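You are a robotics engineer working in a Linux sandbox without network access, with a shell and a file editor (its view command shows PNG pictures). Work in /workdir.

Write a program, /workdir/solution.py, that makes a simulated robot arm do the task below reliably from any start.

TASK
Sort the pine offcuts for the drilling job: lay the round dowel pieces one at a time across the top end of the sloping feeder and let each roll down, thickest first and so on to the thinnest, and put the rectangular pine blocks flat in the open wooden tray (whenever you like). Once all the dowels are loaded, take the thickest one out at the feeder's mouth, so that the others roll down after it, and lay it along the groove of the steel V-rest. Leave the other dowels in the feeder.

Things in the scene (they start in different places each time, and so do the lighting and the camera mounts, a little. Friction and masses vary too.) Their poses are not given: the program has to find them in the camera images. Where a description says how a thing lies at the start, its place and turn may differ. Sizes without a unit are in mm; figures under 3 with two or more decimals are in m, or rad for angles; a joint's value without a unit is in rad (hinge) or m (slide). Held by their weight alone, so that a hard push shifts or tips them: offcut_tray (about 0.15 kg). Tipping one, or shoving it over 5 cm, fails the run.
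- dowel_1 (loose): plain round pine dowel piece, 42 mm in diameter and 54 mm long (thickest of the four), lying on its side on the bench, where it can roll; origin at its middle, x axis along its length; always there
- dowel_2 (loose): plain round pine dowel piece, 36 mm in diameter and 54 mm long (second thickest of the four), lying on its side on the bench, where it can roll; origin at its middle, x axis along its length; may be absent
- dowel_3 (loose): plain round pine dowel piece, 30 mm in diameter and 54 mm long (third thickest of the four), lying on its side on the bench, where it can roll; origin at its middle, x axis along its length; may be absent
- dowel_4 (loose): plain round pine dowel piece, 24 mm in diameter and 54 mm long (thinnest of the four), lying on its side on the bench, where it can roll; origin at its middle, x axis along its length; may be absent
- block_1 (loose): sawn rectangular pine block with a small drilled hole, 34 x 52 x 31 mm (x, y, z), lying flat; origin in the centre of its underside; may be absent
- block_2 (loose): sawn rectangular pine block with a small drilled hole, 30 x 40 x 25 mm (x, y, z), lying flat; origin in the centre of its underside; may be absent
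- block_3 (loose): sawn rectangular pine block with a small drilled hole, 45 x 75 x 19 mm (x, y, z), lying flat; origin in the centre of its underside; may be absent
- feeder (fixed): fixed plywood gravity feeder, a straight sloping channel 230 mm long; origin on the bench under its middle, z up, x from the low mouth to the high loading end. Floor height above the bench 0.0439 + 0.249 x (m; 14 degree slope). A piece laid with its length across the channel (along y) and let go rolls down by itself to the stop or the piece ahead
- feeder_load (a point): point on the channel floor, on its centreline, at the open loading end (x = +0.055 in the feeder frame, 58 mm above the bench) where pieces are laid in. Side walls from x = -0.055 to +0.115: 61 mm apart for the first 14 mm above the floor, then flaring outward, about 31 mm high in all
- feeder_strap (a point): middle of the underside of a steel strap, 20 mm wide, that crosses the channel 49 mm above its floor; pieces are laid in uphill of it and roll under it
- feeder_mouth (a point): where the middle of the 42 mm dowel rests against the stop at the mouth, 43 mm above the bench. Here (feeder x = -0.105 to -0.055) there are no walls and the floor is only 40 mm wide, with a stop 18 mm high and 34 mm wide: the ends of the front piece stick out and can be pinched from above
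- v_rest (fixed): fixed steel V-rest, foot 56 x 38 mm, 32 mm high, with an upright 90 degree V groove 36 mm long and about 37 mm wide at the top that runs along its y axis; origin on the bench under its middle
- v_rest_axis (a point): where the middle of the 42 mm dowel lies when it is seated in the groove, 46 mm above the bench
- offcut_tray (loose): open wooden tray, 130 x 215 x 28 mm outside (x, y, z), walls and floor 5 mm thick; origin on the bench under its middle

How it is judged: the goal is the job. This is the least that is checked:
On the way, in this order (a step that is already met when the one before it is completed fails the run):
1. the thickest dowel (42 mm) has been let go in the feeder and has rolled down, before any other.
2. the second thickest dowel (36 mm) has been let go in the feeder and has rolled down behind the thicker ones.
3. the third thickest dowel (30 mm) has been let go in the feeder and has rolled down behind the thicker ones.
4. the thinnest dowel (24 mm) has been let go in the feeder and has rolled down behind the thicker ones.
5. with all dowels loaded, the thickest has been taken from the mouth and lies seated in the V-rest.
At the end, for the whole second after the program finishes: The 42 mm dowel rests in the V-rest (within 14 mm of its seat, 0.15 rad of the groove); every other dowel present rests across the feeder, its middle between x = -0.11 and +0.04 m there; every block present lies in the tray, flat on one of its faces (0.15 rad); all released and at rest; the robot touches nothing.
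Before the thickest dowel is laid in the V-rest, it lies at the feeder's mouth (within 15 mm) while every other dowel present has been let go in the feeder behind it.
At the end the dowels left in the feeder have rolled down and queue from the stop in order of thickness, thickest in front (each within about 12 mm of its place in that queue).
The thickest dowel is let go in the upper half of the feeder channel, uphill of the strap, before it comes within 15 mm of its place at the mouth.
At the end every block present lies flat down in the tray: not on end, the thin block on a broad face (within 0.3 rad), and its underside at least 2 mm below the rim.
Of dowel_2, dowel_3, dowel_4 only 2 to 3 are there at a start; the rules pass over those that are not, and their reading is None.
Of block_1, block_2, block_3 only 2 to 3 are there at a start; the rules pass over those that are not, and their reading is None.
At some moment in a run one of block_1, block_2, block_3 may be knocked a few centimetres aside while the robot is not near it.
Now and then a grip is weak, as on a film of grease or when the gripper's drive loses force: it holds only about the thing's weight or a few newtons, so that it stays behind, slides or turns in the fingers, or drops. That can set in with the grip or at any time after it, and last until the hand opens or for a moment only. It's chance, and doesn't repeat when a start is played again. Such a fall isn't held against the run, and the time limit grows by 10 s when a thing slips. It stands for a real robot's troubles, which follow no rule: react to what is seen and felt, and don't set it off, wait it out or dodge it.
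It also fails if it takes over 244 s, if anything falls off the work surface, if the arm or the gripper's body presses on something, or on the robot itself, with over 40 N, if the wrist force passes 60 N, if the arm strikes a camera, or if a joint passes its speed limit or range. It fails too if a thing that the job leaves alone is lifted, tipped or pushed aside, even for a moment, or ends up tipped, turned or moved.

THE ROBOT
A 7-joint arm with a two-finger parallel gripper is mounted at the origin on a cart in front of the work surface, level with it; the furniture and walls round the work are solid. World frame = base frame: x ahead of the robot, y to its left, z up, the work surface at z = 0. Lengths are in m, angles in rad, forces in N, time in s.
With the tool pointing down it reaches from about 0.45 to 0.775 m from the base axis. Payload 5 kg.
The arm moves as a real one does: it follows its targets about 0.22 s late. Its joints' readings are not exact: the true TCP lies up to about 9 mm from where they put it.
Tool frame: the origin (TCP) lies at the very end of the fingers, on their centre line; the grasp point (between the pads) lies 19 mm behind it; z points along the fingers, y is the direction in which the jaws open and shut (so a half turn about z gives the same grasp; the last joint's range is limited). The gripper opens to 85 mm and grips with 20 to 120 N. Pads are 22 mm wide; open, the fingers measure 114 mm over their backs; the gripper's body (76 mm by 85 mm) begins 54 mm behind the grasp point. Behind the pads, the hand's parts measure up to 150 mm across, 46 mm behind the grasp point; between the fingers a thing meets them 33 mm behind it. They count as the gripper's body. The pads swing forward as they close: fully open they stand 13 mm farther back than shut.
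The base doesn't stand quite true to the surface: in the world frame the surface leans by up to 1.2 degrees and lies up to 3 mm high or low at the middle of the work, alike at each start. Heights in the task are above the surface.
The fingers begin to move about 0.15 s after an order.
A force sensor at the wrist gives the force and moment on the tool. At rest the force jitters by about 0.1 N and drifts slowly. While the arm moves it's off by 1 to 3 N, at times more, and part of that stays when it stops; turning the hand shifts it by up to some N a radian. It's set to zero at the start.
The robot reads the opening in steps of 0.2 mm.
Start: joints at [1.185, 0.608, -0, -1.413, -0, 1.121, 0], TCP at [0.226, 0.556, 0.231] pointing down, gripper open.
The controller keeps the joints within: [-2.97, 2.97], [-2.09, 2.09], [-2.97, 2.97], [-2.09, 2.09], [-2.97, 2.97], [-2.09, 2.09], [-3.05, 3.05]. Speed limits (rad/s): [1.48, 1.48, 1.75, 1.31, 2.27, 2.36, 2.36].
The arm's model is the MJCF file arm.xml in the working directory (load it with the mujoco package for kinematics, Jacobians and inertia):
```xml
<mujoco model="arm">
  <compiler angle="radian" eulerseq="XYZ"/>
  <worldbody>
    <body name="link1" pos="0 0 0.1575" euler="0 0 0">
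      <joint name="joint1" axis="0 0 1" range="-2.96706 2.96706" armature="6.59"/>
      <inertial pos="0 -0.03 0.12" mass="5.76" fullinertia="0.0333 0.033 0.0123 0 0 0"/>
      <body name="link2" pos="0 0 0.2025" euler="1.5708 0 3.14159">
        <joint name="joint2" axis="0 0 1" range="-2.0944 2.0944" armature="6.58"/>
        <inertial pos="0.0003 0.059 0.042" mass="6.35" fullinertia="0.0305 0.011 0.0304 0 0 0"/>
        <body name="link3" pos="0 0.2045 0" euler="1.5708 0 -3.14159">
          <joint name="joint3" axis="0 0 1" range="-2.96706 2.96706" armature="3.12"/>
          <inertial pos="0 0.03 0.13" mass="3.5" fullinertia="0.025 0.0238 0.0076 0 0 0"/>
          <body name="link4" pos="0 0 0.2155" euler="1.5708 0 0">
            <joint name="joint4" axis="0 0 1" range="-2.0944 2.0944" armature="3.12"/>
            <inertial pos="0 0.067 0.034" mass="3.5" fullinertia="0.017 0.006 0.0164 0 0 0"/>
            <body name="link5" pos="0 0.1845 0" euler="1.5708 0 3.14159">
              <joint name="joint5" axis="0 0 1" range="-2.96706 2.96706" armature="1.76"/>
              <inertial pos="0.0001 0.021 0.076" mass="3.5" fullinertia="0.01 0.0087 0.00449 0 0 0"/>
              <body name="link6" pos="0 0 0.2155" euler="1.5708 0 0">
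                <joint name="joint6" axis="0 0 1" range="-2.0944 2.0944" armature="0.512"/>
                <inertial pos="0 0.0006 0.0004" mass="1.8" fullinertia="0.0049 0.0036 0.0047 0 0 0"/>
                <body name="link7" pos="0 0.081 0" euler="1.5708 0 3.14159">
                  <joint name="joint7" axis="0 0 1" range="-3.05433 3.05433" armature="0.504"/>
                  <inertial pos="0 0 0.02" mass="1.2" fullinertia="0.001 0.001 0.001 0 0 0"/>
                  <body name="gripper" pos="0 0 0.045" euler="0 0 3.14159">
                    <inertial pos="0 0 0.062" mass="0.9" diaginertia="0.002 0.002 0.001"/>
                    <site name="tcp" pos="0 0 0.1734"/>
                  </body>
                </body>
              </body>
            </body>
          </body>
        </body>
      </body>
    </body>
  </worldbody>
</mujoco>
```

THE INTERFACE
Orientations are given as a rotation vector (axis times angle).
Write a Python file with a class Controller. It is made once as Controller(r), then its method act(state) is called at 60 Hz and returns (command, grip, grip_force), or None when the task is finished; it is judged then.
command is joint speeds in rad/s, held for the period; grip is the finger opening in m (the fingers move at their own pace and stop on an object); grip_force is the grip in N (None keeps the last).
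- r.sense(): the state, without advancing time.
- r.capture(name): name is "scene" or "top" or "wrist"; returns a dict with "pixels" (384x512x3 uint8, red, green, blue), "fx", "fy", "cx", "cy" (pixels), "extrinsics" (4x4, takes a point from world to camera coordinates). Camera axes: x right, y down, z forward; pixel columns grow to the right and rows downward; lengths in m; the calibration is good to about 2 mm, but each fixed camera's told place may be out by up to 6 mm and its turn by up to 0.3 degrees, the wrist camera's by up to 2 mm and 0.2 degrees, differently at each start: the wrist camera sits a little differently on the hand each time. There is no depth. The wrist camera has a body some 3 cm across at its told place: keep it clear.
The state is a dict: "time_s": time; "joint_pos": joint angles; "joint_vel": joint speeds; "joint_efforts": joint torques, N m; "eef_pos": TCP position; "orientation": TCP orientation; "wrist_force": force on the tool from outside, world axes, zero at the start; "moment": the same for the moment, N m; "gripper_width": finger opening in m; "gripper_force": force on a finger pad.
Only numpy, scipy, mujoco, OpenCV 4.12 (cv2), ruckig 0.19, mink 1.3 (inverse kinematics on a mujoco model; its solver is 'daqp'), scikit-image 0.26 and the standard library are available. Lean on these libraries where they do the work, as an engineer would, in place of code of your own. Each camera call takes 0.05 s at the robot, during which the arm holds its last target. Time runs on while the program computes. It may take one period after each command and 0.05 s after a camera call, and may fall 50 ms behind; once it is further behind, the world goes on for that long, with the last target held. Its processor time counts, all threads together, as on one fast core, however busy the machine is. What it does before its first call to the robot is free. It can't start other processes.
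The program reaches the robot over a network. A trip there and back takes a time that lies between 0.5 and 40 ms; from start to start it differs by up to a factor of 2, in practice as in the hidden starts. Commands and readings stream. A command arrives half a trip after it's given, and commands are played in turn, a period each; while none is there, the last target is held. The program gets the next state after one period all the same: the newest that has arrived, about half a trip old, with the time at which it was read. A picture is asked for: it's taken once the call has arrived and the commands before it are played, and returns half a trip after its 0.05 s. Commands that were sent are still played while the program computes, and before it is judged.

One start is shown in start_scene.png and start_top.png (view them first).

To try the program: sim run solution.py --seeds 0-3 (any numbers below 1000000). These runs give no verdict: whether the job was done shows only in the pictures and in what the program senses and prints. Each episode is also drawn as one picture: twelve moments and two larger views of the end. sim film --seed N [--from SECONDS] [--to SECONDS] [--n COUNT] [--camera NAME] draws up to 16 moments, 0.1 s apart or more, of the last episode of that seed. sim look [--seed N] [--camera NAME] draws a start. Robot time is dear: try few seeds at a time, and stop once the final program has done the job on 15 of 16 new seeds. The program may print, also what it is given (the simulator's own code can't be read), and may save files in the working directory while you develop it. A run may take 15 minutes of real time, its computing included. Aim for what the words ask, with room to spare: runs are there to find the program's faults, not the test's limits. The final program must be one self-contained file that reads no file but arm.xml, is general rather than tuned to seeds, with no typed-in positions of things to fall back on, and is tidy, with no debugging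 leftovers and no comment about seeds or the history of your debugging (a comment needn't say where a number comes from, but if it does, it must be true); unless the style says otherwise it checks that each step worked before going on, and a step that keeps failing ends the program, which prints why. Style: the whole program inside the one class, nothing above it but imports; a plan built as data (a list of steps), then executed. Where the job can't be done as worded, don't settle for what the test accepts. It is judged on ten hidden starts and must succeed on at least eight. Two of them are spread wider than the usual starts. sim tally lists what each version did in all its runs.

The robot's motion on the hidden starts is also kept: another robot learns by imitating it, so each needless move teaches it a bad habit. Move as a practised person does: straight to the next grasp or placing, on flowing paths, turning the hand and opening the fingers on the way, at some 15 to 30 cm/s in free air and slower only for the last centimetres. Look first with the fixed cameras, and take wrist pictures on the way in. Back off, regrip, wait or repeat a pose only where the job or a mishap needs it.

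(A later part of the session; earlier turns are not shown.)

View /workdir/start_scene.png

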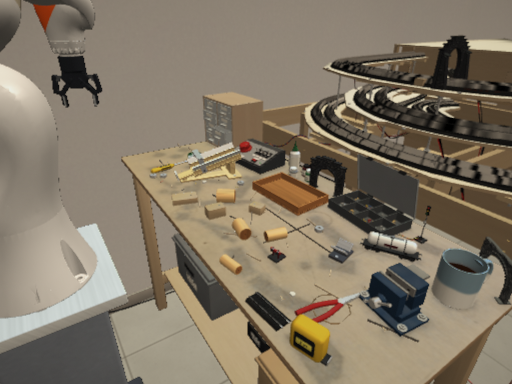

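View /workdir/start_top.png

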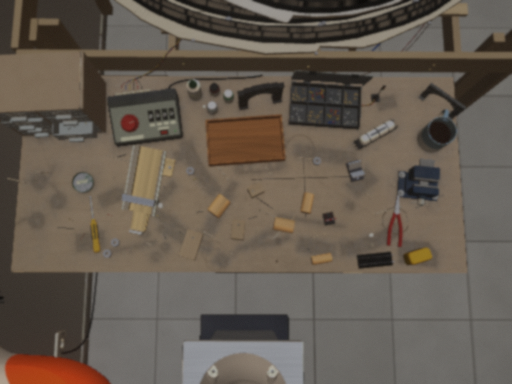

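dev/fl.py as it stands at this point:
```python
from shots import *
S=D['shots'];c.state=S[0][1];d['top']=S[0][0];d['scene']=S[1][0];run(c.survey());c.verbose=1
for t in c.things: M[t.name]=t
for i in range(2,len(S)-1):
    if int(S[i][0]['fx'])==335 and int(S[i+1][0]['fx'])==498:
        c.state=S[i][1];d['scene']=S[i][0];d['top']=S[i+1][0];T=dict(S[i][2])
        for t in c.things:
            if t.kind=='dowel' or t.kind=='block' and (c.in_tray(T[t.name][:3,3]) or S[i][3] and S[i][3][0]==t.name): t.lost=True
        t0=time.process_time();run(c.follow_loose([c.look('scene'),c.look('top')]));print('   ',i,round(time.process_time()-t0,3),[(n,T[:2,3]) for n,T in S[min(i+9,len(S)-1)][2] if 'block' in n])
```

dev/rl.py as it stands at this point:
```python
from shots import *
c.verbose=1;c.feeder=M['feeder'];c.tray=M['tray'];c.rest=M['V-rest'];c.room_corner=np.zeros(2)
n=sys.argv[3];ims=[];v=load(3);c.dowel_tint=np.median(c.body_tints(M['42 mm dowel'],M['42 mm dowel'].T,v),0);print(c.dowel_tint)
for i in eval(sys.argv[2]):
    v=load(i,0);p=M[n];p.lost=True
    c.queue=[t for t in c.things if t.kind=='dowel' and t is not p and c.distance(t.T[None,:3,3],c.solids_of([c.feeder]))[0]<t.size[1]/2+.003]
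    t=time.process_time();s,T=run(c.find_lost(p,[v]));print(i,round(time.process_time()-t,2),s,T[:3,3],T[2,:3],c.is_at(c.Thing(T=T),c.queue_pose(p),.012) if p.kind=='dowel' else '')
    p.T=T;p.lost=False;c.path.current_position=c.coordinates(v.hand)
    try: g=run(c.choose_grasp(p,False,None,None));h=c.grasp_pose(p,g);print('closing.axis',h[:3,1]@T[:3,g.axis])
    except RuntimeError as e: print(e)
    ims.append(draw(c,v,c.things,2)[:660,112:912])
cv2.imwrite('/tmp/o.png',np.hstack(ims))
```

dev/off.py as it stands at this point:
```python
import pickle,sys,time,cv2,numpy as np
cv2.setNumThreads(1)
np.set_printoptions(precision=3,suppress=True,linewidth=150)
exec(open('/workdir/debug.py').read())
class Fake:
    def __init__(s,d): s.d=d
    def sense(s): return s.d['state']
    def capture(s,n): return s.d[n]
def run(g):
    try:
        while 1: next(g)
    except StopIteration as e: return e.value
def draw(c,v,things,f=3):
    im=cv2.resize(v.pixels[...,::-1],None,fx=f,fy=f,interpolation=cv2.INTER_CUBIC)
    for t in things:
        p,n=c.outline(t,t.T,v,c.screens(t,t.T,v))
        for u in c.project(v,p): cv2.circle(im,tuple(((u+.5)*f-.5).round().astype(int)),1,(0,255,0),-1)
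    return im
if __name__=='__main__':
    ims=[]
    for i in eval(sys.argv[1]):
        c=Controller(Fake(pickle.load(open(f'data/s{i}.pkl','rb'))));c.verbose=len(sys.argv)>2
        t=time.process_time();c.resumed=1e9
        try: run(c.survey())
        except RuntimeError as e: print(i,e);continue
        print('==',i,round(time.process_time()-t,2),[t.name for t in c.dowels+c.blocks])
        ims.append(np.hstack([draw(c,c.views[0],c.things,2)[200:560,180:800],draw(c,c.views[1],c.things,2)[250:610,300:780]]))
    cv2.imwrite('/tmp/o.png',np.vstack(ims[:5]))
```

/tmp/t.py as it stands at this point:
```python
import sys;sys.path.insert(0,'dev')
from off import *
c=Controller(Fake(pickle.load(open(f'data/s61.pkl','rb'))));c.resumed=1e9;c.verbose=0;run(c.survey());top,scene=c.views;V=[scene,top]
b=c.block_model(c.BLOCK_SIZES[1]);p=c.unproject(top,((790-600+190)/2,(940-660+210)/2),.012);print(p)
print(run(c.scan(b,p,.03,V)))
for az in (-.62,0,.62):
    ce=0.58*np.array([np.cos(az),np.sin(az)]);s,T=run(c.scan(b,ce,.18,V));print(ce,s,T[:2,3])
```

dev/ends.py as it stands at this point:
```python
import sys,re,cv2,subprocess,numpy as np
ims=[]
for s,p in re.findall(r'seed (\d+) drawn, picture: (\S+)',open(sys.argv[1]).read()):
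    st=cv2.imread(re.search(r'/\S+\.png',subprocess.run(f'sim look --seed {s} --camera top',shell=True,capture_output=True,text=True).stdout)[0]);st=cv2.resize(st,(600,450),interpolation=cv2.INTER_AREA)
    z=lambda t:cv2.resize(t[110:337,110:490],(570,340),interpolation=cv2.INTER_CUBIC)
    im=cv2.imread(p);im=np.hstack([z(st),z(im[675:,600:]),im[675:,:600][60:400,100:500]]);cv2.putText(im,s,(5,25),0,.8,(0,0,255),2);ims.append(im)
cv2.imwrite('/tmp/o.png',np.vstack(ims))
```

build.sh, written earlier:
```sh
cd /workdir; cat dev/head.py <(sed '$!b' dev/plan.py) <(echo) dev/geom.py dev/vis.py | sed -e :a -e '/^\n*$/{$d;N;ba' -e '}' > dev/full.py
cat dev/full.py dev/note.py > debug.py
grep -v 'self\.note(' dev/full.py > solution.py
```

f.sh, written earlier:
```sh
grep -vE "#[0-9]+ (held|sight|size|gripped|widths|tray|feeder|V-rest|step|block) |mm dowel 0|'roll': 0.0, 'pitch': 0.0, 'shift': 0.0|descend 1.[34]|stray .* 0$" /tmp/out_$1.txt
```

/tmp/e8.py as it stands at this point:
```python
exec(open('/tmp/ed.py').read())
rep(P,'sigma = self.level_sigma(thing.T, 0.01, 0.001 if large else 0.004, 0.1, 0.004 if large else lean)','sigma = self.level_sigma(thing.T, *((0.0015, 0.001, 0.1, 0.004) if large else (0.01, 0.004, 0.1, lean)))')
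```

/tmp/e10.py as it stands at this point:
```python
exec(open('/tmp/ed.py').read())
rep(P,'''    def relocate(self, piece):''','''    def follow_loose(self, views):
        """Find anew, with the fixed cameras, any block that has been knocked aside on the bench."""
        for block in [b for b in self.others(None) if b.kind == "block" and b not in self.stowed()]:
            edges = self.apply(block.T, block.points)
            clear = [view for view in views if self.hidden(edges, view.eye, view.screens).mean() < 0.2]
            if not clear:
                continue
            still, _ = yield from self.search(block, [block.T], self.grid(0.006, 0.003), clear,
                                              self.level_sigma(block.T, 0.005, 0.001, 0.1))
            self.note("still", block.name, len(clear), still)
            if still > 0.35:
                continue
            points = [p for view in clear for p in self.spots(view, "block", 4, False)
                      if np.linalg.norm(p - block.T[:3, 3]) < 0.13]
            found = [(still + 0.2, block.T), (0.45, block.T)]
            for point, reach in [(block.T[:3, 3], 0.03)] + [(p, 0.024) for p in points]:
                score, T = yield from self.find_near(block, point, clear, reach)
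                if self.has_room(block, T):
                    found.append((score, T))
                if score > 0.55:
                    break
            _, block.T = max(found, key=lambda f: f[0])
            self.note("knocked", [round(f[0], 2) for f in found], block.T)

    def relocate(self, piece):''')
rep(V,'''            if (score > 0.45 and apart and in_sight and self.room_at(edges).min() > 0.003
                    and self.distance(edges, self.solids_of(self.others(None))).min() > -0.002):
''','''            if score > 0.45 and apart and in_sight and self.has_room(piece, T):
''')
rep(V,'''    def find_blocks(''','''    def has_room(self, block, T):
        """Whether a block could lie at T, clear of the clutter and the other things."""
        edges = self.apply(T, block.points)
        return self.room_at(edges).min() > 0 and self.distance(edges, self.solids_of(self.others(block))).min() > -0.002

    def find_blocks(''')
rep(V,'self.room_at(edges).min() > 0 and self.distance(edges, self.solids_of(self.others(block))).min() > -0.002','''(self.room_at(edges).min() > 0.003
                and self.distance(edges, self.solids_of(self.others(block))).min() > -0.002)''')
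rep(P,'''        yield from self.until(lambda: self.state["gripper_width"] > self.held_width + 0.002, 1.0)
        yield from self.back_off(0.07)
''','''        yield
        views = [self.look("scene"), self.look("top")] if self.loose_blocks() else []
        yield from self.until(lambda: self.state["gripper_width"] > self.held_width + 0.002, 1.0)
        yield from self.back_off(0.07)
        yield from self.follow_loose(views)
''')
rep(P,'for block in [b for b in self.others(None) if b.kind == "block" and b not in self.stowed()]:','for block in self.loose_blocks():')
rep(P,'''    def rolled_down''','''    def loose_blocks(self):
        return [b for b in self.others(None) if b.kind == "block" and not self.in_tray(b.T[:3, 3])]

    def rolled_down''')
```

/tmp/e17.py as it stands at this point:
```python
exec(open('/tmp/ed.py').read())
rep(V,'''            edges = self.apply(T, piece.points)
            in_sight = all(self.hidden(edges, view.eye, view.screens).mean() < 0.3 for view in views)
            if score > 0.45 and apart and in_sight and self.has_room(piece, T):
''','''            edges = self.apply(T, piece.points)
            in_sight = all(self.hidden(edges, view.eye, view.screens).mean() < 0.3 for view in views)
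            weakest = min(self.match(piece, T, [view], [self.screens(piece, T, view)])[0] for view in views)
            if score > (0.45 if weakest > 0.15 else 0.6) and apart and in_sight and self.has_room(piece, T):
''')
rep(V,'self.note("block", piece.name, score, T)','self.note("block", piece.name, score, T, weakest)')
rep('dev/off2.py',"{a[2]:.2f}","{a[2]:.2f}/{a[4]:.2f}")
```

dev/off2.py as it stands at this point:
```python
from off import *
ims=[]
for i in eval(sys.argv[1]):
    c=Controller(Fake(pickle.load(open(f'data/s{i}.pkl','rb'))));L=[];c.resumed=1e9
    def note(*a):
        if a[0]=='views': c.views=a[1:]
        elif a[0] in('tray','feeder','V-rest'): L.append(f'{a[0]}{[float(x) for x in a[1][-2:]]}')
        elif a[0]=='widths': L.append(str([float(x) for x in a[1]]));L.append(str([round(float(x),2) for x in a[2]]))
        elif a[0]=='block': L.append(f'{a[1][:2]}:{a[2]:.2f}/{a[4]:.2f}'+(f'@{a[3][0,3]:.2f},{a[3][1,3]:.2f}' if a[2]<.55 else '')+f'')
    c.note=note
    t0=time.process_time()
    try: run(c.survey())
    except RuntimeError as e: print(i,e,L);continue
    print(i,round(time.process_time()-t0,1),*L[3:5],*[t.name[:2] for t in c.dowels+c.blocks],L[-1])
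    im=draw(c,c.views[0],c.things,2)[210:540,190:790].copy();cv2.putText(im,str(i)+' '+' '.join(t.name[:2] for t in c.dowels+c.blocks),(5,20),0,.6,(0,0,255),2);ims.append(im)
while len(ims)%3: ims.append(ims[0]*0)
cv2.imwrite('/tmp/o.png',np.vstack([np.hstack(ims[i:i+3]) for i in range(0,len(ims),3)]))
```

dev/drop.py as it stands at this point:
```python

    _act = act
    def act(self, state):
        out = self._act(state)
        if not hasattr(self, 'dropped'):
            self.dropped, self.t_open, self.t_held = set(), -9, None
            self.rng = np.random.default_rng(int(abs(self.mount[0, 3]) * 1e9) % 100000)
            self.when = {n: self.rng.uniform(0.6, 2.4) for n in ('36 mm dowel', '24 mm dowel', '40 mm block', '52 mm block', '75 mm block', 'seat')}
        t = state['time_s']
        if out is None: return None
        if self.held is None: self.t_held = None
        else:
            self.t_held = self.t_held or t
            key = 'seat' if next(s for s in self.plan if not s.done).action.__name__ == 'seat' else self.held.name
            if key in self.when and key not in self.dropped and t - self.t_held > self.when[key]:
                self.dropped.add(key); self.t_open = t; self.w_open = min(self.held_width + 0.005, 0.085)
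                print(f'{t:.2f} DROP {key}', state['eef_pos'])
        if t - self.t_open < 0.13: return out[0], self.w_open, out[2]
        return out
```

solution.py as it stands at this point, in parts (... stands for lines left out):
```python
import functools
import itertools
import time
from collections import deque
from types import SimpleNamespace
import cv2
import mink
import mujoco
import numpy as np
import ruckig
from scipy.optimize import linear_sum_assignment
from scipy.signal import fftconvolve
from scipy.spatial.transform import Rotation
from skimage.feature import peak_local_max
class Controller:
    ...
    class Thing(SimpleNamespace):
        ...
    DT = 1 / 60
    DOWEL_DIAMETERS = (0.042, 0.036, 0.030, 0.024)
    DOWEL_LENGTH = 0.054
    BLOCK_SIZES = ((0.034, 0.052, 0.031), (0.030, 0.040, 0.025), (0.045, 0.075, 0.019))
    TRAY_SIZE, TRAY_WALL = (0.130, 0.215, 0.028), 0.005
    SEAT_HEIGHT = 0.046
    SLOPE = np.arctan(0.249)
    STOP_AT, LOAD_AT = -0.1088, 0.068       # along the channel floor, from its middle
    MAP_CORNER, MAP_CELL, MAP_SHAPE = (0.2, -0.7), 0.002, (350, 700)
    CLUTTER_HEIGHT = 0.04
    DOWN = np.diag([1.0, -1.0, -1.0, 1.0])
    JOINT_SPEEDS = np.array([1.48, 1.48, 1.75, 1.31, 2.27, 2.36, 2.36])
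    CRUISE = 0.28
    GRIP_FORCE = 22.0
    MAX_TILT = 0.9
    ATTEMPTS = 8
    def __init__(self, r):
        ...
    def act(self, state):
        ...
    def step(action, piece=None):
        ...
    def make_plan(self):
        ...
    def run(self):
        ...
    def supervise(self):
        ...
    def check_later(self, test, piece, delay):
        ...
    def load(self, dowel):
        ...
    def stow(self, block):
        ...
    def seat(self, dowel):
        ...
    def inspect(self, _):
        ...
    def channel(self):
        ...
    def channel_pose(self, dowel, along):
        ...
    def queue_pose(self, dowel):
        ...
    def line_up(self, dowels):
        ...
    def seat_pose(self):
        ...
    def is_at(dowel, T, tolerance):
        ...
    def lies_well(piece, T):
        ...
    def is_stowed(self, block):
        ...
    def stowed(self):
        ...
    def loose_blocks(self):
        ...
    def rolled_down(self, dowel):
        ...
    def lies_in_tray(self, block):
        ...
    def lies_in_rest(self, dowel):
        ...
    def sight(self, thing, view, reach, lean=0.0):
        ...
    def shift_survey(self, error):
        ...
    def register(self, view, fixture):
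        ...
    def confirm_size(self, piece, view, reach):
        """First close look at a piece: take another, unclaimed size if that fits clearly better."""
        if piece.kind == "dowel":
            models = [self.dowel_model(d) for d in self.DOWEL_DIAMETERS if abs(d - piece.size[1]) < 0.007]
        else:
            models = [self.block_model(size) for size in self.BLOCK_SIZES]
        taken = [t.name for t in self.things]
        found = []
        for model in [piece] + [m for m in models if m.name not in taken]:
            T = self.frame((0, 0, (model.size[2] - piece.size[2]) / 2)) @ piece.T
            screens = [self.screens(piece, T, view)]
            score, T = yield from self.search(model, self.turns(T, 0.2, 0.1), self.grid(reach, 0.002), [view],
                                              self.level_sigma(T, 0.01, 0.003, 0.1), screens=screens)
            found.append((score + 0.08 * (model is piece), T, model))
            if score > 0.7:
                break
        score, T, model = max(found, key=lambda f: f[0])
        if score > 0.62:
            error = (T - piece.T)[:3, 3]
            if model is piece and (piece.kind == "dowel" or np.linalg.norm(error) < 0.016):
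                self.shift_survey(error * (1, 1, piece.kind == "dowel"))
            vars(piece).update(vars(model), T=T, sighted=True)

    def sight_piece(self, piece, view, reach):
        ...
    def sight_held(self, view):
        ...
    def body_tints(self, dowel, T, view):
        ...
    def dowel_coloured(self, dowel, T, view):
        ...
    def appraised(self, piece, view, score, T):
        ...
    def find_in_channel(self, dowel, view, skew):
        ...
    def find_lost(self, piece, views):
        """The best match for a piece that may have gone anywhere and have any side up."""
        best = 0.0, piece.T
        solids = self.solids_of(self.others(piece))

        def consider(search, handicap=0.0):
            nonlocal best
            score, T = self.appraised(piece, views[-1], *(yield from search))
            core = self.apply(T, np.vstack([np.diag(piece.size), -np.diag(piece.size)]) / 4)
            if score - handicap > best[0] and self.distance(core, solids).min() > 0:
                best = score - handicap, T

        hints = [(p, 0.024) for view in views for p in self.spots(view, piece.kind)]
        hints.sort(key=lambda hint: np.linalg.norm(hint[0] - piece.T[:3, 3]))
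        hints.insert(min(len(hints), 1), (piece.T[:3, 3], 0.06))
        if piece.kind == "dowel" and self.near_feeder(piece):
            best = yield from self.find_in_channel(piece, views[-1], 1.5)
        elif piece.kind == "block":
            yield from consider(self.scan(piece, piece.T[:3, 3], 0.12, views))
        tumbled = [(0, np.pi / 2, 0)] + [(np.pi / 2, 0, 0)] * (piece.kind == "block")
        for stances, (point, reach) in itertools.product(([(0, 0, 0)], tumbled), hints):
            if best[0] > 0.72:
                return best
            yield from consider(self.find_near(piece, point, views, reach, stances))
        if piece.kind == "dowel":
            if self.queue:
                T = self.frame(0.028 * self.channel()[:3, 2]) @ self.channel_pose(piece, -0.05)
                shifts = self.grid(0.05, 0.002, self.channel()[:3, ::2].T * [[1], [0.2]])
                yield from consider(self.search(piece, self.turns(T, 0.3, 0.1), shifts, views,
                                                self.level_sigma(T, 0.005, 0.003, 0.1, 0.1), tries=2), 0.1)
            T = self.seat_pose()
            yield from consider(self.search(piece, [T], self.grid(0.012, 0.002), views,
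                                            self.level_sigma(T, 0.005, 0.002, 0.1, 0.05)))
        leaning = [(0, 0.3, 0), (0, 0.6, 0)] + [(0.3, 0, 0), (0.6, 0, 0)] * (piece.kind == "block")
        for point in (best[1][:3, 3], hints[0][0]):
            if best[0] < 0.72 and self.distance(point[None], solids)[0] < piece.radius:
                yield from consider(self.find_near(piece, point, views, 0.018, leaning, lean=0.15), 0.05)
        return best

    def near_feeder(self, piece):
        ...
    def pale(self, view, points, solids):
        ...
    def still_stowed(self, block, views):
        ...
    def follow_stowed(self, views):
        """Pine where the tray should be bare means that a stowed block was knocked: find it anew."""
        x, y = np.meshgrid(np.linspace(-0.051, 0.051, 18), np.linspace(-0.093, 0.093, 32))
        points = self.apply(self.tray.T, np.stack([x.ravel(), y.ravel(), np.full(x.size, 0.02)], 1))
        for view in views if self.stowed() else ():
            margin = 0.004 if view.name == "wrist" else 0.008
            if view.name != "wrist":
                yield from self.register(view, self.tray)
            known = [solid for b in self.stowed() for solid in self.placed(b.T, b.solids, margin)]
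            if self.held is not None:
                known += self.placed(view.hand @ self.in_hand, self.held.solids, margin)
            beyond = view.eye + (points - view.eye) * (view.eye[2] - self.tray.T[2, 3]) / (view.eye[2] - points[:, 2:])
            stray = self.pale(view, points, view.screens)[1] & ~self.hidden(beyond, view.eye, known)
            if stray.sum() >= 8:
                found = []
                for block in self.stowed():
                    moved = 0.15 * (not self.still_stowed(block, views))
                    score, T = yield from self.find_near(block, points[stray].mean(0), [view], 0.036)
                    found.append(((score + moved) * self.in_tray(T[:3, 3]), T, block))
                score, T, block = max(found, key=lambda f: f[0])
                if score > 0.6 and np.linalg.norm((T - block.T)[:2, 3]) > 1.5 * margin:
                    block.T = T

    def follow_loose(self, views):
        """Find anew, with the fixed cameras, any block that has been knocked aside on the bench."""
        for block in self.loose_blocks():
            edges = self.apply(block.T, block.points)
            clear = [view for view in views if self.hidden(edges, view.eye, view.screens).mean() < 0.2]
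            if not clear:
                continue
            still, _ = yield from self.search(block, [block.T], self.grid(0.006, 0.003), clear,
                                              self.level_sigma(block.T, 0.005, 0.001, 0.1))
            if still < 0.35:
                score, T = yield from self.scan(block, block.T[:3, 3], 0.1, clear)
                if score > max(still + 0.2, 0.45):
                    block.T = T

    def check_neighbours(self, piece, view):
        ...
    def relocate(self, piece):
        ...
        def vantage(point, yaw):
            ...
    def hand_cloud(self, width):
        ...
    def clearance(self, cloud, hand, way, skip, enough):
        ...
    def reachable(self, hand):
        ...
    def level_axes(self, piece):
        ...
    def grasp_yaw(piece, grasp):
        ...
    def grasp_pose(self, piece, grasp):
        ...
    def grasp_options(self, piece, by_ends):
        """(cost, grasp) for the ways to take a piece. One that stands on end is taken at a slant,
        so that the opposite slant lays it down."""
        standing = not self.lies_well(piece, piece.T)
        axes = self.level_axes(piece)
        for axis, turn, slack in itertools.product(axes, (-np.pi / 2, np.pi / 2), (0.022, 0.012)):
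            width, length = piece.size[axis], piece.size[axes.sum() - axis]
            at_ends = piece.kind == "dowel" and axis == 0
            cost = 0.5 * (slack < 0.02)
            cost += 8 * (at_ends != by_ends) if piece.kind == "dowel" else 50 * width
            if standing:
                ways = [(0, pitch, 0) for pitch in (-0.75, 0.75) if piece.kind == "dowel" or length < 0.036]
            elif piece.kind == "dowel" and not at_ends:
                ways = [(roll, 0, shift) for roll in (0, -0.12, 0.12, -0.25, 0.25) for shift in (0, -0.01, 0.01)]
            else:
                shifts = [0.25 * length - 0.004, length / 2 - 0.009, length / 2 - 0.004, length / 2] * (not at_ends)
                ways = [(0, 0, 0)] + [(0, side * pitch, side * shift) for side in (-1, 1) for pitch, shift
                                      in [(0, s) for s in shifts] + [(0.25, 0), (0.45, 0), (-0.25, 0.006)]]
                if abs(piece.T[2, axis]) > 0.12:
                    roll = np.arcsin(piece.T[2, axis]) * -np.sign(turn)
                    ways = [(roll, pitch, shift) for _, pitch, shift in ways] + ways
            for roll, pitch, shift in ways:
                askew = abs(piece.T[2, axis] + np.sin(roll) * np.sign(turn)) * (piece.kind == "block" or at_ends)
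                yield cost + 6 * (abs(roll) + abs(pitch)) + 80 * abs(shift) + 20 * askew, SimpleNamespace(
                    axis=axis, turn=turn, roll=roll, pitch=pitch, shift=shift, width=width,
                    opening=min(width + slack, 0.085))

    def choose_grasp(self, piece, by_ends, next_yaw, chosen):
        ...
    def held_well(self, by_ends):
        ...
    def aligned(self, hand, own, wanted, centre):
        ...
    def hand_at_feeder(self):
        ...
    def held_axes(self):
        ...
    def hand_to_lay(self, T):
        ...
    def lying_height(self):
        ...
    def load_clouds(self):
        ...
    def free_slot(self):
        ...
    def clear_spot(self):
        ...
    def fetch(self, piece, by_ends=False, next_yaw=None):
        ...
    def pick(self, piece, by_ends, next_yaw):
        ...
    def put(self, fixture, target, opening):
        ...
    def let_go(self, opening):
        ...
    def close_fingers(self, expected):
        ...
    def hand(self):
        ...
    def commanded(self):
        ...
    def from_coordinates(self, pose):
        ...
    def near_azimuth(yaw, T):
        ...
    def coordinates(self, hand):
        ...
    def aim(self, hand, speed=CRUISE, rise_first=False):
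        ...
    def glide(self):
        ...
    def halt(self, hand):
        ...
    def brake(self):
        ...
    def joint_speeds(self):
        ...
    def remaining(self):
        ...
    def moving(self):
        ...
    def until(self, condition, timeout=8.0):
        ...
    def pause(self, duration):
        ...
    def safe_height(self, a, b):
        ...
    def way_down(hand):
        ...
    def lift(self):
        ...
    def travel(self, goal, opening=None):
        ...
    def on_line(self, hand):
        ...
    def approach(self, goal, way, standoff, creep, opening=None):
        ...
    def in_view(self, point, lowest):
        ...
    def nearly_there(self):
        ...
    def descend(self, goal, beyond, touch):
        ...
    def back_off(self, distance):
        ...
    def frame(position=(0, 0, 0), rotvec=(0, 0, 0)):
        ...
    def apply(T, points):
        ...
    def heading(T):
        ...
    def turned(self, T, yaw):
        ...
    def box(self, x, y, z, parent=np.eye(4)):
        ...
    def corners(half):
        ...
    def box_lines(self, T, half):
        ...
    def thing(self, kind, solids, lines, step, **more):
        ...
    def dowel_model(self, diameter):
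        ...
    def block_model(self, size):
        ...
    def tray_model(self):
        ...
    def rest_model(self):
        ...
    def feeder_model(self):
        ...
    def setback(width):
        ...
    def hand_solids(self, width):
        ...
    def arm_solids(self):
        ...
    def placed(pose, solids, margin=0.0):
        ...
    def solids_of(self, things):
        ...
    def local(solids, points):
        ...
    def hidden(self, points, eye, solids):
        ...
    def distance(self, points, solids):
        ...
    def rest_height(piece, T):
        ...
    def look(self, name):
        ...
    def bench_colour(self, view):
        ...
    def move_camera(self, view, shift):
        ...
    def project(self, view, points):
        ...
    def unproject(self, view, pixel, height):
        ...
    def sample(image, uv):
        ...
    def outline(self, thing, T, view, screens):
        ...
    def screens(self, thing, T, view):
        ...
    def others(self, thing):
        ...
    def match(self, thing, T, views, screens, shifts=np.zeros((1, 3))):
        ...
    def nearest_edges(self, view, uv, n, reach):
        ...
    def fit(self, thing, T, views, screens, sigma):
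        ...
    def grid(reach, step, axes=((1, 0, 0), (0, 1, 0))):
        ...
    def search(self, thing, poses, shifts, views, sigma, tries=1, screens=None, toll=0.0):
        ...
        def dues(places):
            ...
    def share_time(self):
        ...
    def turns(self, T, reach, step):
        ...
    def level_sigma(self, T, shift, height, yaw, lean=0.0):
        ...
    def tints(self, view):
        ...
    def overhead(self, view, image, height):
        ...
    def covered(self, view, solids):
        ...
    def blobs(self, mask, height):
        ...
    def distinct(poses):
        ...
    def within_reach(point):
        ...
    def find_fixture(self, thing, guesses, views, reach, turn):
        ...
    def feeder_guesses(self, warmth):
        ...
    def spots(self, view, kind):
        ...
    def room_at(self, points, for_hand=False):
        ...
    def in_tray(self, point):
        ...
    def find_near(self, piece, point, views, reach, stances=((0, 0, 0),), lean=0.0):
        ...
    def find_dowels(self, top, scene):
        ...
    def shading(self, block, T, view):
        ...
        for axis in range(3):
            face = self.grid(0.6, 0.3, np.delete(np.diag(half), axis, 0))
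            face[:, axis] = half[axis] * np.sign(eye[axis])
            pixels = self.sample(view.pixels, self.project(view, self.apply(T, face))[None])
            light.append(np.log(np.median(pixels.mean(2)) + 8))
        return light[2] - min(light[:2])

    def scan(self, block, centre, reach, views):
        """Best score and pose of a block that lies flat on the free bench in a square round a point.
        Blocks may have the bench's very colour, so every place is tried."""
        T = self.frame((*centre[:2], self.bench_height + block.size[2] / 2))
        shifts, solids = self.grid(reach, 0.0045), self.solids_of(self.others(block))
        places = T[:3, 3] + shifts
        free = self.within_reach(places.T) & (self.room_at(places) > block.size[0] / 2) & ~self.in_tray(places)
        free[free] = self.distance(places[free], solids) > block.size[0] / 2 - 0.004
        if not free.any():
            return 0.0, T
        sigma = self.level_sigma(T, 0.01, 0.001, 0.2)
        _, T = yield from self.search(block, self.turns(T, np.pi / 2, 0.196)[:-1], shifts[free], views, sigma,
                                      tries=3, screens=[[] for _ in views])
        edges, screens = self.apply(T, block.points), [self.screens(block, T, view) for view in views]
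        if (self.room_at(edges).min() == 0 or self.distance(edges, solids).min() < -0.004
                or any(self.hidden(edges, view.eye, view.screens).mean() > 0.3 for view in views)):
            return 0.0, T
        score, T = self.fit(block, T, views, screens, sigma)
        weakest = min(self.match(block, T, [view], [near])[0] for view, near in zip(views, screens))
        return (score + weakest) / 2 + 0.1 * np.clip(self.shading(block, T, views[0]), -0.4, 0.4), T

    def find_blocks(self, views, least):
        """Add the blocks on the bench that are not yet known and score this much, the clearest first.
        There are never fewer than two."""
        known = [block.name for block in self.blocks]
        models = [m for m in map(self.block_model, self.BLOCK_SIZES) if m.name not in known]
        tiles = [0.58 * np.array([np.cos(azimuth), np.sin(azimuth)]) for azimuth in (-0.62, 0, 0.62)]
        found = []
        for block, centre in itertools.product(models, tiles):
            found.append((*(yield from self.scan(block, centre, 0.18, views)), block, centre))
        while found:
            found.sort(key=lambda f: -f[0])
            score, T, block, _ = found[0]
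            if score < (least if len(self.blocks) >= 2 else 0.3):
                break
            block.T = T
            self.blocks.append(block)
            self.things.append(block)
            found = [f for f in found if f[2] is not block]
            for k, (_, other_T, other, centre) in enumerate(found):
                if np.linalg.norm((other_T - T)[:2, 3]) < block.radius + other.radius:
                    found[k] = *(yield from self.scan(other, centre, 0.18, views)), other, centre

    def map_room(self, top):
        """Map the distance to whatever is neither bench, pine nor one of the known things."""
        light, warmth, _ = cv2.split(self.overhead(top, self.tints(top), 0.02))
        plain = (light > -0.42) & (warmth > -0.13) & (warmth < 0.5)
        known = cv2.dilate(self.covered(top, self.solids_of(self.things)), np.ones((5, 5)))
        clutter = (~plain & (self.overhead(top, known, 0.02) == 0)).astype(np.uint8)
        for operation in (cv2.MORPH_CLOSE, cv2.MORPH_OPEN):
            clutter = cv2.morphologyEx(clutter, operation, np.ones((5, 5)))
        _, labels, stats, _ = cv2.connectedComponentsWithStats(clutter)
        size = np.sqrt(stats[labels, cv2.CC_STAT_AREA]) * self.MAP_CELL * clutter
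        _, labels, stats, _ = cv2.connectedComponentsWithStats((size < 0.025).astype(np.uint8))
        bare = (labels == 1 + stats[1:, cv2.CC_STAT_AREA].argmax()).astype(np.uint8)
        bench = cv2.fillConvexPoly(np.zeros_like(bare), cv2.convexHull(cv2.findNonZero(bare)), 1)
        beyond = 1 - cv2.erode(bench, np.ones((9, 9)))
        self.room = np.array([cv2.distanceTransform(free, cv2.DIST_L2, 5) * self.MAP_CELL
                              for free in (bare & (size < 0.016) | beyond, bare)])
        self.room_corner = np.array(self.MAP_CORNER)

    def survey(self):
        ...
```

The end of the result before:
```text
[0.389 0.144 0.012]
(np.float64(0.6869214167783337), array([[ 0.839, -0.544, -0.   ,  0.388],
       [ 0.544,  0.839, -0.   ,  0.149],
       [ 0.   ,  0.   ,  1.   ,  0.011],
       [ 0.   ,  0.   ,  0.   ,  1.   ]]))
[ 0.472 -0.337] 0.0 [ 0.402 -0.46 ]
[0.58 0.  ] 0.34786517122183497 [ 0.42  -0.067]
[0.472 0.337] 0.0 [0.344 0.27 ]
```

```bash
cd /workdir && cat > /tmp/e25.py <<'E'
exec(open('/tmp/ed.py').read())
cut(V,'    def scan(self','    def find_blocks','''    def rate_block(self, block, T, views):
        """Fit a block that lies flat on the bench. It scores by its edges in all the pictures, by
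        those in the poorest, and by its shading; nothing where it has no room or cannot be seen."""
        screens = [self.screens(block, T, view) for view in views]
        score, T = self.fit(block, T, views, screens, self.level_sigma(T, 0.01, 0.001, 0.2))
        edges = self.apply(T, block.points)
        if (self.room_at(edges).min() == 0 or self.distance(edges, self.solids_of(self.others(block))).min() < -0.004
                or any(self.hidden(edges, view.eye, view.screens).mean() > 0.3 for view in views)):
            return 0.0, T
        weakest = min(self.match(block, T, [view], [near])[0] for view, near in zip(views, screens))
        return (score + weakest) / 2 + 0.1 * np.clip(self.shading(block, T, views[0]), -0.4, 0.4), T

    def scan(self, block, centre, reach, views):
        """(score, pose) of the likeliest places, best first, for a block on the free bench in a square
        round a point. Blocks may have the bench's very colour, so every place is tried."""
        middle = self.frame((*centre[:2], self.bench_height + block.size[2] / 2))
        shifts, room = self.grid(reach, 0.0045), block.size[0] / 2
        places = middle[:3, 3] + shifts
        free = self.within_reach(places.T) & (self.room_at(places) > room) & ~self.in_tray(places)
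        free[free] = self.distance(places[free], self.solids_of(self.others(block))) > room - 0.004
        if not free.any():
            return [(0.0, middle)]
        shifts, poses, scores, found = shifts[free], self.turns(middle, np.pi / 2, 0.196)[:-1], [], []
        for T in poses:
            scores.append(self.match(block, T, views, [[] for _ in views], shifts))
            yield from self.share_time()
        scores = np.array(scores)
        for _ in range(5):
            turn, place = np.unravel_index(scores.argmax(), scores.shape)
            scores[:, np.linalg.norm(shifts - shifts[place], axis=1) < 0.025] = -1
            found.append(self.rate_block(block, self.frame(shifts[place]) @ poses[turn], views))
            yield from self.share_time()
        return sorted(found, key=lambda f: -f[0])

    def best_place(self, block, reach, views):
        return (yield from self.scan(block, block.T[:3, 3], reach, views))[0]

''')
cut(V,'        tiles = [0.58','    def map_room','''        found = []
        for block, y in itertools.product(models, (-0.42, 0, 0.42)):
            found += [(*place, block) for place in (yield from self.scan(block, (0.56, y), 0.22, views))]
        for score, T, block in sorted(found, key=lambda f: -f[0]):
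            apart = all(b is not block and self.distance(T[None, :3, 3], self.solids_of([b]))[0] > block.size[0] / 2 - 0.004
                        for b in self.blocks)
            self.note(*(("block", block.name, score, T, 0) if apart and not getattr(self, "dn", 0) else ("end",))); self.dn = getattr(self, "dn", 0) or apart and score < least
            if apart and score > (least if len(self.blocks) >= 2 else 0.3):
                block.T = T
                self.blocks.append(block)
                self.things.append(block)

''')
rep(V,'''            apart = all(b is not block and self.distance(T[None, :3, 3], self.solids_of([b]))[0] > block.size[0] / 2 - 0.004
                        for b in self.blocks)
''','''            edges = self.apply(T, np.vstack([block.points, np.zeros(3)]))
            apart = all(b is not block and self.distance(edges, self.solids_of([b])).min() > -0.003
                        and np.linalg.norm((b.T - T)[:2, 3]) > 0.028 for b in self.blocks)
''')
rep(V,'edges = self.apply(T, np.vstack([block.points, np.zeros(3)]))','edges = self.apply(T, block.points)')
rep(P,'self.scan(block, block.T[:3, 3], 0.1, clear)','self.best_place(block, 0.1, clear)')
rep(P,'self.scan(piece, piece.T[:3, 3], 0.12, views)','self.best_place(piece, 0.12, views)')
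rep('dev/off2.py',"*L[3:5],*[t.name[:2] for t in c.dowels+c.blocks],L[-1])","*[x.replace('/0.00','') for x in L[5:]])")
E
python /tmp/e25.py; bash dev/build.sh; export OMP_NUM_THREADS=1 OPENBLAS_NUM_THREADS=1; python dev/off2.py "range(35)" > /tmp/a.txt & python dev/off2.py "range(35,69)" > /tmp/b.txt; wait; paste /tmp/a.txt /tmp/b.txt | column -t -s$'\t'; for s in 7 11 12 13 103 104 105; do python dev/fl.py data/r$s.pkl 2>&1| grep -E -m2 "knocked|Error"; done; python dev/rl.py data/r13.pkl 39, "52 mm block" 2>&1 | grep -v -i warn | tail -3
```

```text
33.47 #3 knocked 0.655 [ 0.524 -0.247  0.012]
33.12 #3 knocked 0.621 [ 0.563 -0.073  0.012]
45.10 #3 knocked 0.5981 [0.567 0.17  0.016]
50.41 #3 knocked 0.6914 [0.514 0.121 0.015]
26.66 #7 knocked 0.4875 [0.58  0.167 0.012]
34.28 #9 knocked 0.4927 [0.581 0.171 0.012]
25.35 #7 knocked 0.4466 [0.542 0.011 0.015]
32.53 #9 knocked 0.6243 [0.552 0.01  0.015]
30.49 #9 knocked 0.6906 [ 0.487 -0.041  0.015]
39 0.17 0.850374721758391 [0.544 0.092 0.016] [ 0. -0.  1.] 
55.25 #1 grasp {'axis': 0.0, 'turn': 1.571, 'roll': 0.0, 'pitch': 0.0, 'shift': 0.017, 'width': 0.034, 'opening': 0.056} 0.0081
closing.axis 0.9999999999999998
bash: column: command not found
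```

```bash
cd /workdir && paste /tmp/a.txt /tmp/b.txt; export OMP_NUM_THREADS=1 OPENBLAS_NUM_THREADS=1; python dev/off3.py "range(37,53)" > /tmp/c.txt & python dev/off3.py "range(53,69)" > /tmp/d.txt; wait; cat /tmp/c.txt /tmp/d.txt | grep -v '\[\]'
```

```text
0 3.7 75:0.70 52:0.69 40:0.35@0.40,0.10	35 3.8 75:0.66 52:0.62 40:0.60
1 3.2 75:0.70 40:0.57 52:0.34@0.44,0.05	36 3.7 75:0.69 52:0.68 40:0.27@0.66,0.36
2 2.7 75:0.76 52:0.71 40:0.56	37 3.5 75:0.70 40:0.69 52:0.66
3 3.4 52:0.72 40:0.58 75:0.36@0.35,0.51	38 3.4 75:0.76 40:0.58 52:0.29@0.44,-0.34
4 3.5 75:0.74 52:0.72 40:0.61	39 2.7 75:0.70 40:0.58 52:0.57
5 3.8 52:0.73 40:0.67 75:0.28@0.57,-0.32	40 4.3 75:0.65 52:0.59 40:0.34@0.51,-0.29
6 3.8 52:0.74 40:0.68 75:0.39@0.73,0.14	41 3.6 75:0.76 52:0.74 40:0.66
7 3.9 75:0.74 52:0.64 40:0.57	42 3.9 75:0.62 52:0.62 40:0.62
8 3.9 75:0.67 52:0.65 40:0.40@0.55,0.07	43 3.8 52:0.67 40:0.57 75:0.36@0.35,0.26
9 4.0 52:0.74 75:0.71 40:0.40@0.45,0.09	44 3.7 52:0.70 40:0.66 75:0.36@0.42,0.44
10 3.8 75:0.70 40:0.56 52:0.33@0.49,-0.23	45 3.4 52:0.69 75:0.67 40:0.60
11 3.9 52:0.65 40:0.54@0.51,-0.09 75:0.34@0.41,0.43	46 2.5 75:0.71 52:0.70 40:0.33@0.47,0.57
12 3.8 75:0.71 40:0.64 52:0.61	47 2.8 75:0.75 52:0.66 40:0.32@0.34,0.27
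13 3.4 40:0.73 52:0.71 75:0.40@0.36,0.26	48 4.1 75:0.80 52:0.74 40:0.65
14 3.4 52:0.77 75:0.76 40:0.30@0.53,-0.07	49 2.9 75:0.74 52:0.70 40:0.49@0.57,-0.07
15 3.8 75:0.77 52:0.72 40:0.55	50 3.6 75:0.71 52:0.71 40:0.31@0.47,0.55
16 3.2 75:0.73 52:0.70 40:0.37@0.50,0.21	51 3.9 52:0.72 75:0.69 40:0.26@0.46,0.56
17 3.8 75:0.76 40:0.62 52:0.41@0.45,0.20	52 3.8 75:0.74 52:0.71 40:0.28@0.56,0.05
18 3.7 75:0.82 52:0.70 40:0.32@0.34,0.53	53 3.2 52:0.69 75:0.65 40:0.64
19 3.7 75:0.64 52:0.62 40:0.34@0.40,0.34	54 3.8 75:0.72 40:0.64 52:0.38@0.54,-0.08
20 3.7 40:0.72 75:0.71 52:0.70	55 4.4 52:0.70 75:0.66 40:0.31@0.42,0.32
21 4.0 52:0.62 40:0.57 75:0.36@0.72,0.14	56 3.8 75:0.76 52:0.68 40:0.63
22 3.8 52:0.66 40:0.64 75:0.36@0.35,0.13	57 3.2 52:0.70 40:0.55 75:0.32@0.41,0.43
23 3.9 75:0.67 40:0.64 52:0.30@0.52,-0.08	58 3.0 52:0.68 40:0.62 75:0.39@0.35,0.13
24 3.6 52:0.63 40:0.52@0.49,-0.05 75:0.36@0.42,0.43	59 3.2 75:0.63 40:0.59 52:0.37@0.51,0.10
25 3.4 75:0.73 52:0.68 40:0.36@0.48,-0.12	60 3.6 52:0.74 75:0.64 40:0.59
26 3.5 75:0.77 40:0.53@0.50,0.15 52:0.35@0.41,-0.18	61 3.1 75:0.76 40:0.68 52:0.65
27 3.8 52:0.64 40:0.47@0.38,0.20 75:0.30@0.35,-0.07	62 3.2 75:0.67 40:0.66 52:0.32@0.52,0.09
28 3.5 75:0.74 52:0.66 40:0.55	63 3.9 75:0.69 52:0.65 40:0.31@0.45,0.09
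29 3.5 75:0.71 52:0.61 40:0.31@0.40,0.10	64 3.3 75:0.70 40:0.63 52:0.30@0.39,0.35
30 2.7 75:0.69 52:0.59 40:0.53@0.52,-0.07	65 2.7 52:0.75 75:0.63 40:0.56
31 3.4 75:0.72 52:0.71 40:0.36@0.52,0.06	66 3.7 75:0.75 52:0.62 40:0.55@0.40,0.16
32 3.9 52:0.69 40:0.62 75:0.36@0.42,0.44	67 3.3 75:0.70 40:0.63 52:0.32@0.43,-0.07
33 2.8 40:0.64 75:0.64 52:0.34@0.35,0.29	68 3.3 52:0.75 75:0.62 40:0.62
34 3.8 75:0.74 40:0.58 52:0.31@0.39,0.35	
37 ['42load gap50.9 r0.12 p0 s0.000']
39 ['42load gap19.4 r0 p0 s0.000 REGRASP']
41 ['24load gap14.8 r0 p-0.25 s0.000 REGRASP']
42 ['30load gap42.7 r0.12 p0 s0.000']
57 ['36load gap32.1 r0.12 p0 s0.000']
58 ['36load gap59.7 r0.12 p0 s0.000']
63 ['36load gap7.9 r0 p0 s0.000 REGRASP']
65 ['24load gap10.6 r0 p-0.25 s0.000 REGRASP']
66 ['30load gap20.7 r0.12 p0 s0.000', 'THERE IS NO ROOM TO GRASP THE 40 MM BLOCK']
67 ['24load gap18.0 r0.12 p0 s0.000']
```

```bash
cd /workdir && cat > /tmp/t.py <<'E'
import sys;sys.path.insert(0,'dev')
from off import *
for i,n in ((66,'40 mm b'),(39,'42'),(63,'36'),(41,'24'),(65,'24'),(1,'24'),(8,'24')):
    c=Controller(Fake(pickle.load(open(f'data/s{i}.pkl','rb'))));c.resumed=1e9;c.verbose=0;run(c.survey())
    p=[t for t in c.things if t.name.startswith(n)][0];F=np.linalg.inv(c.feeder.T)@p.T;print(i,p.name,np.hypot(*p.T[:2,3]).round(3),F[:2,3],round(c.heading(F),2));R=[]
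    for axis in ((0,1) if p.kind=='block' else (1,)):
      for turn in (-np.pi/2,np.pi/2):
        for roll in ((0,-.12,.12,-.25,.25,-.4,.4) if p.kind=='dowel' else (0,-.1,.1,-.2,.2)):
          for pitch in (0,-.12,.12,-.25,.25,-.45,.45):
            for shift in ((0,-.007,.007,-.014,.014) if p.kind=='dowel' else (0,-.008,.008,-.015,.015,-.02,.02)):
                g=SimpleNamespace(axis=axis,turn=turn,roll=roll,pitch=pitch,shift=shift,width=p.size[axis],opening=p.size[axis]+.012);h=c.grasp_pose(p,g)
                if h is not None and c.reachable(h) and turn>0:
                    gap=c.clearance(c.hand_cloud(g.opening),h,h[:3,2],p,0)
                    if gap>.002: R.append((round(abs(roll)+abs(pitch)+10*abs(shift),2),axis,roll,pitch,shift,round(float(gap)*1000,1)))
    print('   ',sorted(R)[:7])
E
export OMP_NUM_THREADS=1 OPENBLAS_NUM_THREADS=1; python /tmp/t.py
```

```text
66 40 mm block 0.43 [-0.048 -0.065] -1.47
    [(0.2, 1, 0, 0, -0.02, 2.3), (0.37, 1, 0.1, -0.12, -0.015, 6.0), (0.42, 1, 0.1, -0.12, -0.02, 10.8), (0.43, 1, 0.1, -0.25, -0.008, 9.8), (0.47, 1, 0.2, -0.12, -0.015, 5.4), (0.5, 1, 0.1, -0.25, -0.015, 15.5), (0.52, 1, 0.2, -0.12, -0.02, 8.1)]
39 42 mm dowel 0.434 [-0.086 -0.084] 2.64
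    [(0.51, 1, -0.12, -0.25, -0.014, 4.9), (0.51, 1, 0.12, 0.25, 0.014, 2.2), (0.57, 1, -0.12, -0.45, 0, 2.1), (0.57, 1, 0.25, 0.25, 0.007, 10.3), (0.64, 1, -0.25, -0.25, -0.014, 6.8), (0.64, 1, -0.12, -0.45, -0.007, 7.1), (0.64, 1, 0.12, 0.45, 0.007, 2.3)]
63 36 mm dowel 0.454 [-0.059 -0.085] 2.71
    [(0.37, 1, 0.25, 0.12, 0, 2.1), (0.44, 1, 0.25, 0.12, 0.007, 3.8), (0.51, 1, 0.25, 0.12, 0.014, 2.8)]
41 24 mm dowel 0.486 [-0.058 -0.086] 0.2
    []
65 24 mm dowel 0.546 [ 0.026 -0.089] 2.69
    []
1 24 mm dowel 0.559 [-0.023 -0.068] -0.18
    []
8 24 mm dowel 0.508 [-0.061 -0.083] 0.2
    []
```

```bash
cd /workdir && cat > /tmp/e26.py <<'E'
exec(open('/tmp/ed.py').read())
cut(P,'''                shifts = [0.25 * length''','''                if abs(piece.T[2, axis]) > 0.12''','''                ways = [(0, 0.25, 0), (0, 0.45, 0)]
                if not at_ends:
                    end = length / 2
                    ways += [(0, 0, shift) for shift in (end / 2 - 0.004, end - 0.009, end - 0.004, end)]
                    ways += [(roll, pitch, end - 0.002) for roll in (0, -0.1, 0.1) for pitch in (0.12, 0.25)]
                ways = [(0, 0, 0)] + [(roll, s * pitch, s * shift) for roll, pitch, shift in ways for s in (-1, 1)]
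''')
E
python /tmp/e26.py; bash dev/build.sh; export OMP_NUM_THREADS=1 OPENBLAS_NUM_THREADS=1; python dev/off3.py "(27,66,34,1)"; awk 'length>120' solution.py; grep -n -E "\bdn\b|note\(" solution.py; md5sum solution.py; sim run solution.py --seeds 140-144 2>&1 | tee /tmp/f4.txt | grep -vE "drawn|printed"; python dev/ends.py /tmp/f4.txt
```

View /tmp/o.png

```text
27 []
66 ['30load gap20.7 r0.12 p0 s0.000', '40stow gap14.8 r-0.1 p0.25 s0.013']
34 []
1 ['24load gap17.1 r0 p-0.45 s0.000 REGRASP']
6d831b5cbf0e60b35ffdd59efa2f034f  solution.py
seed 140: ran (67.1 s, 0.97 s of it while the program computed)
  peaks (forces smoothed over 0.04 s; joint_speed as a share of its limit): {'wrist_N': 12.89, 'joint_speed': 0.74}
    6.8 s, load: the 42 mm dowel slipped out
    10.2 s, load: the 42 mm dowel slipped out
    Done
seed 141: ran (59.98 s, 1.27 s of it while the program computed)
  peaks (forces smoothed over 0.04 s; joint_speed as a share of its limit): {'wrist_N': 25.53, 'joint_speed': 0.61}
    Done
seed 142: ran (61.78 s, 1.53 s of it while the program computed)
  peaks (forces smoothed over 0.04 s; joint_speed as a share of its limit): {'wrist_N': 25.85, 'joint_speed': 0.74}
    58.2 s, stow: the 52 mm block has left its place
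    Done
seed 143: ran (65.76 s, 1.35 s of it while the program computed)
  peaks (forces smoothed over 0.04 s; joint_speed as a share of its limit): {'wrist_N': 18.0, 'joint_speed': 0.74}
    57.0 s, stow: a block is still on the bench
    Done
seed 144: ran (66.64 s, 1.36 s of it while the program computed)
  peaks (forces smoothed over 0.04 s; joint_speed as a share of its limit): {'wrist_N': 22.79, 'joint_speed': 0.68}
    35.6 s, stow: the 75 mm block slipped out
    Done
5 run
```

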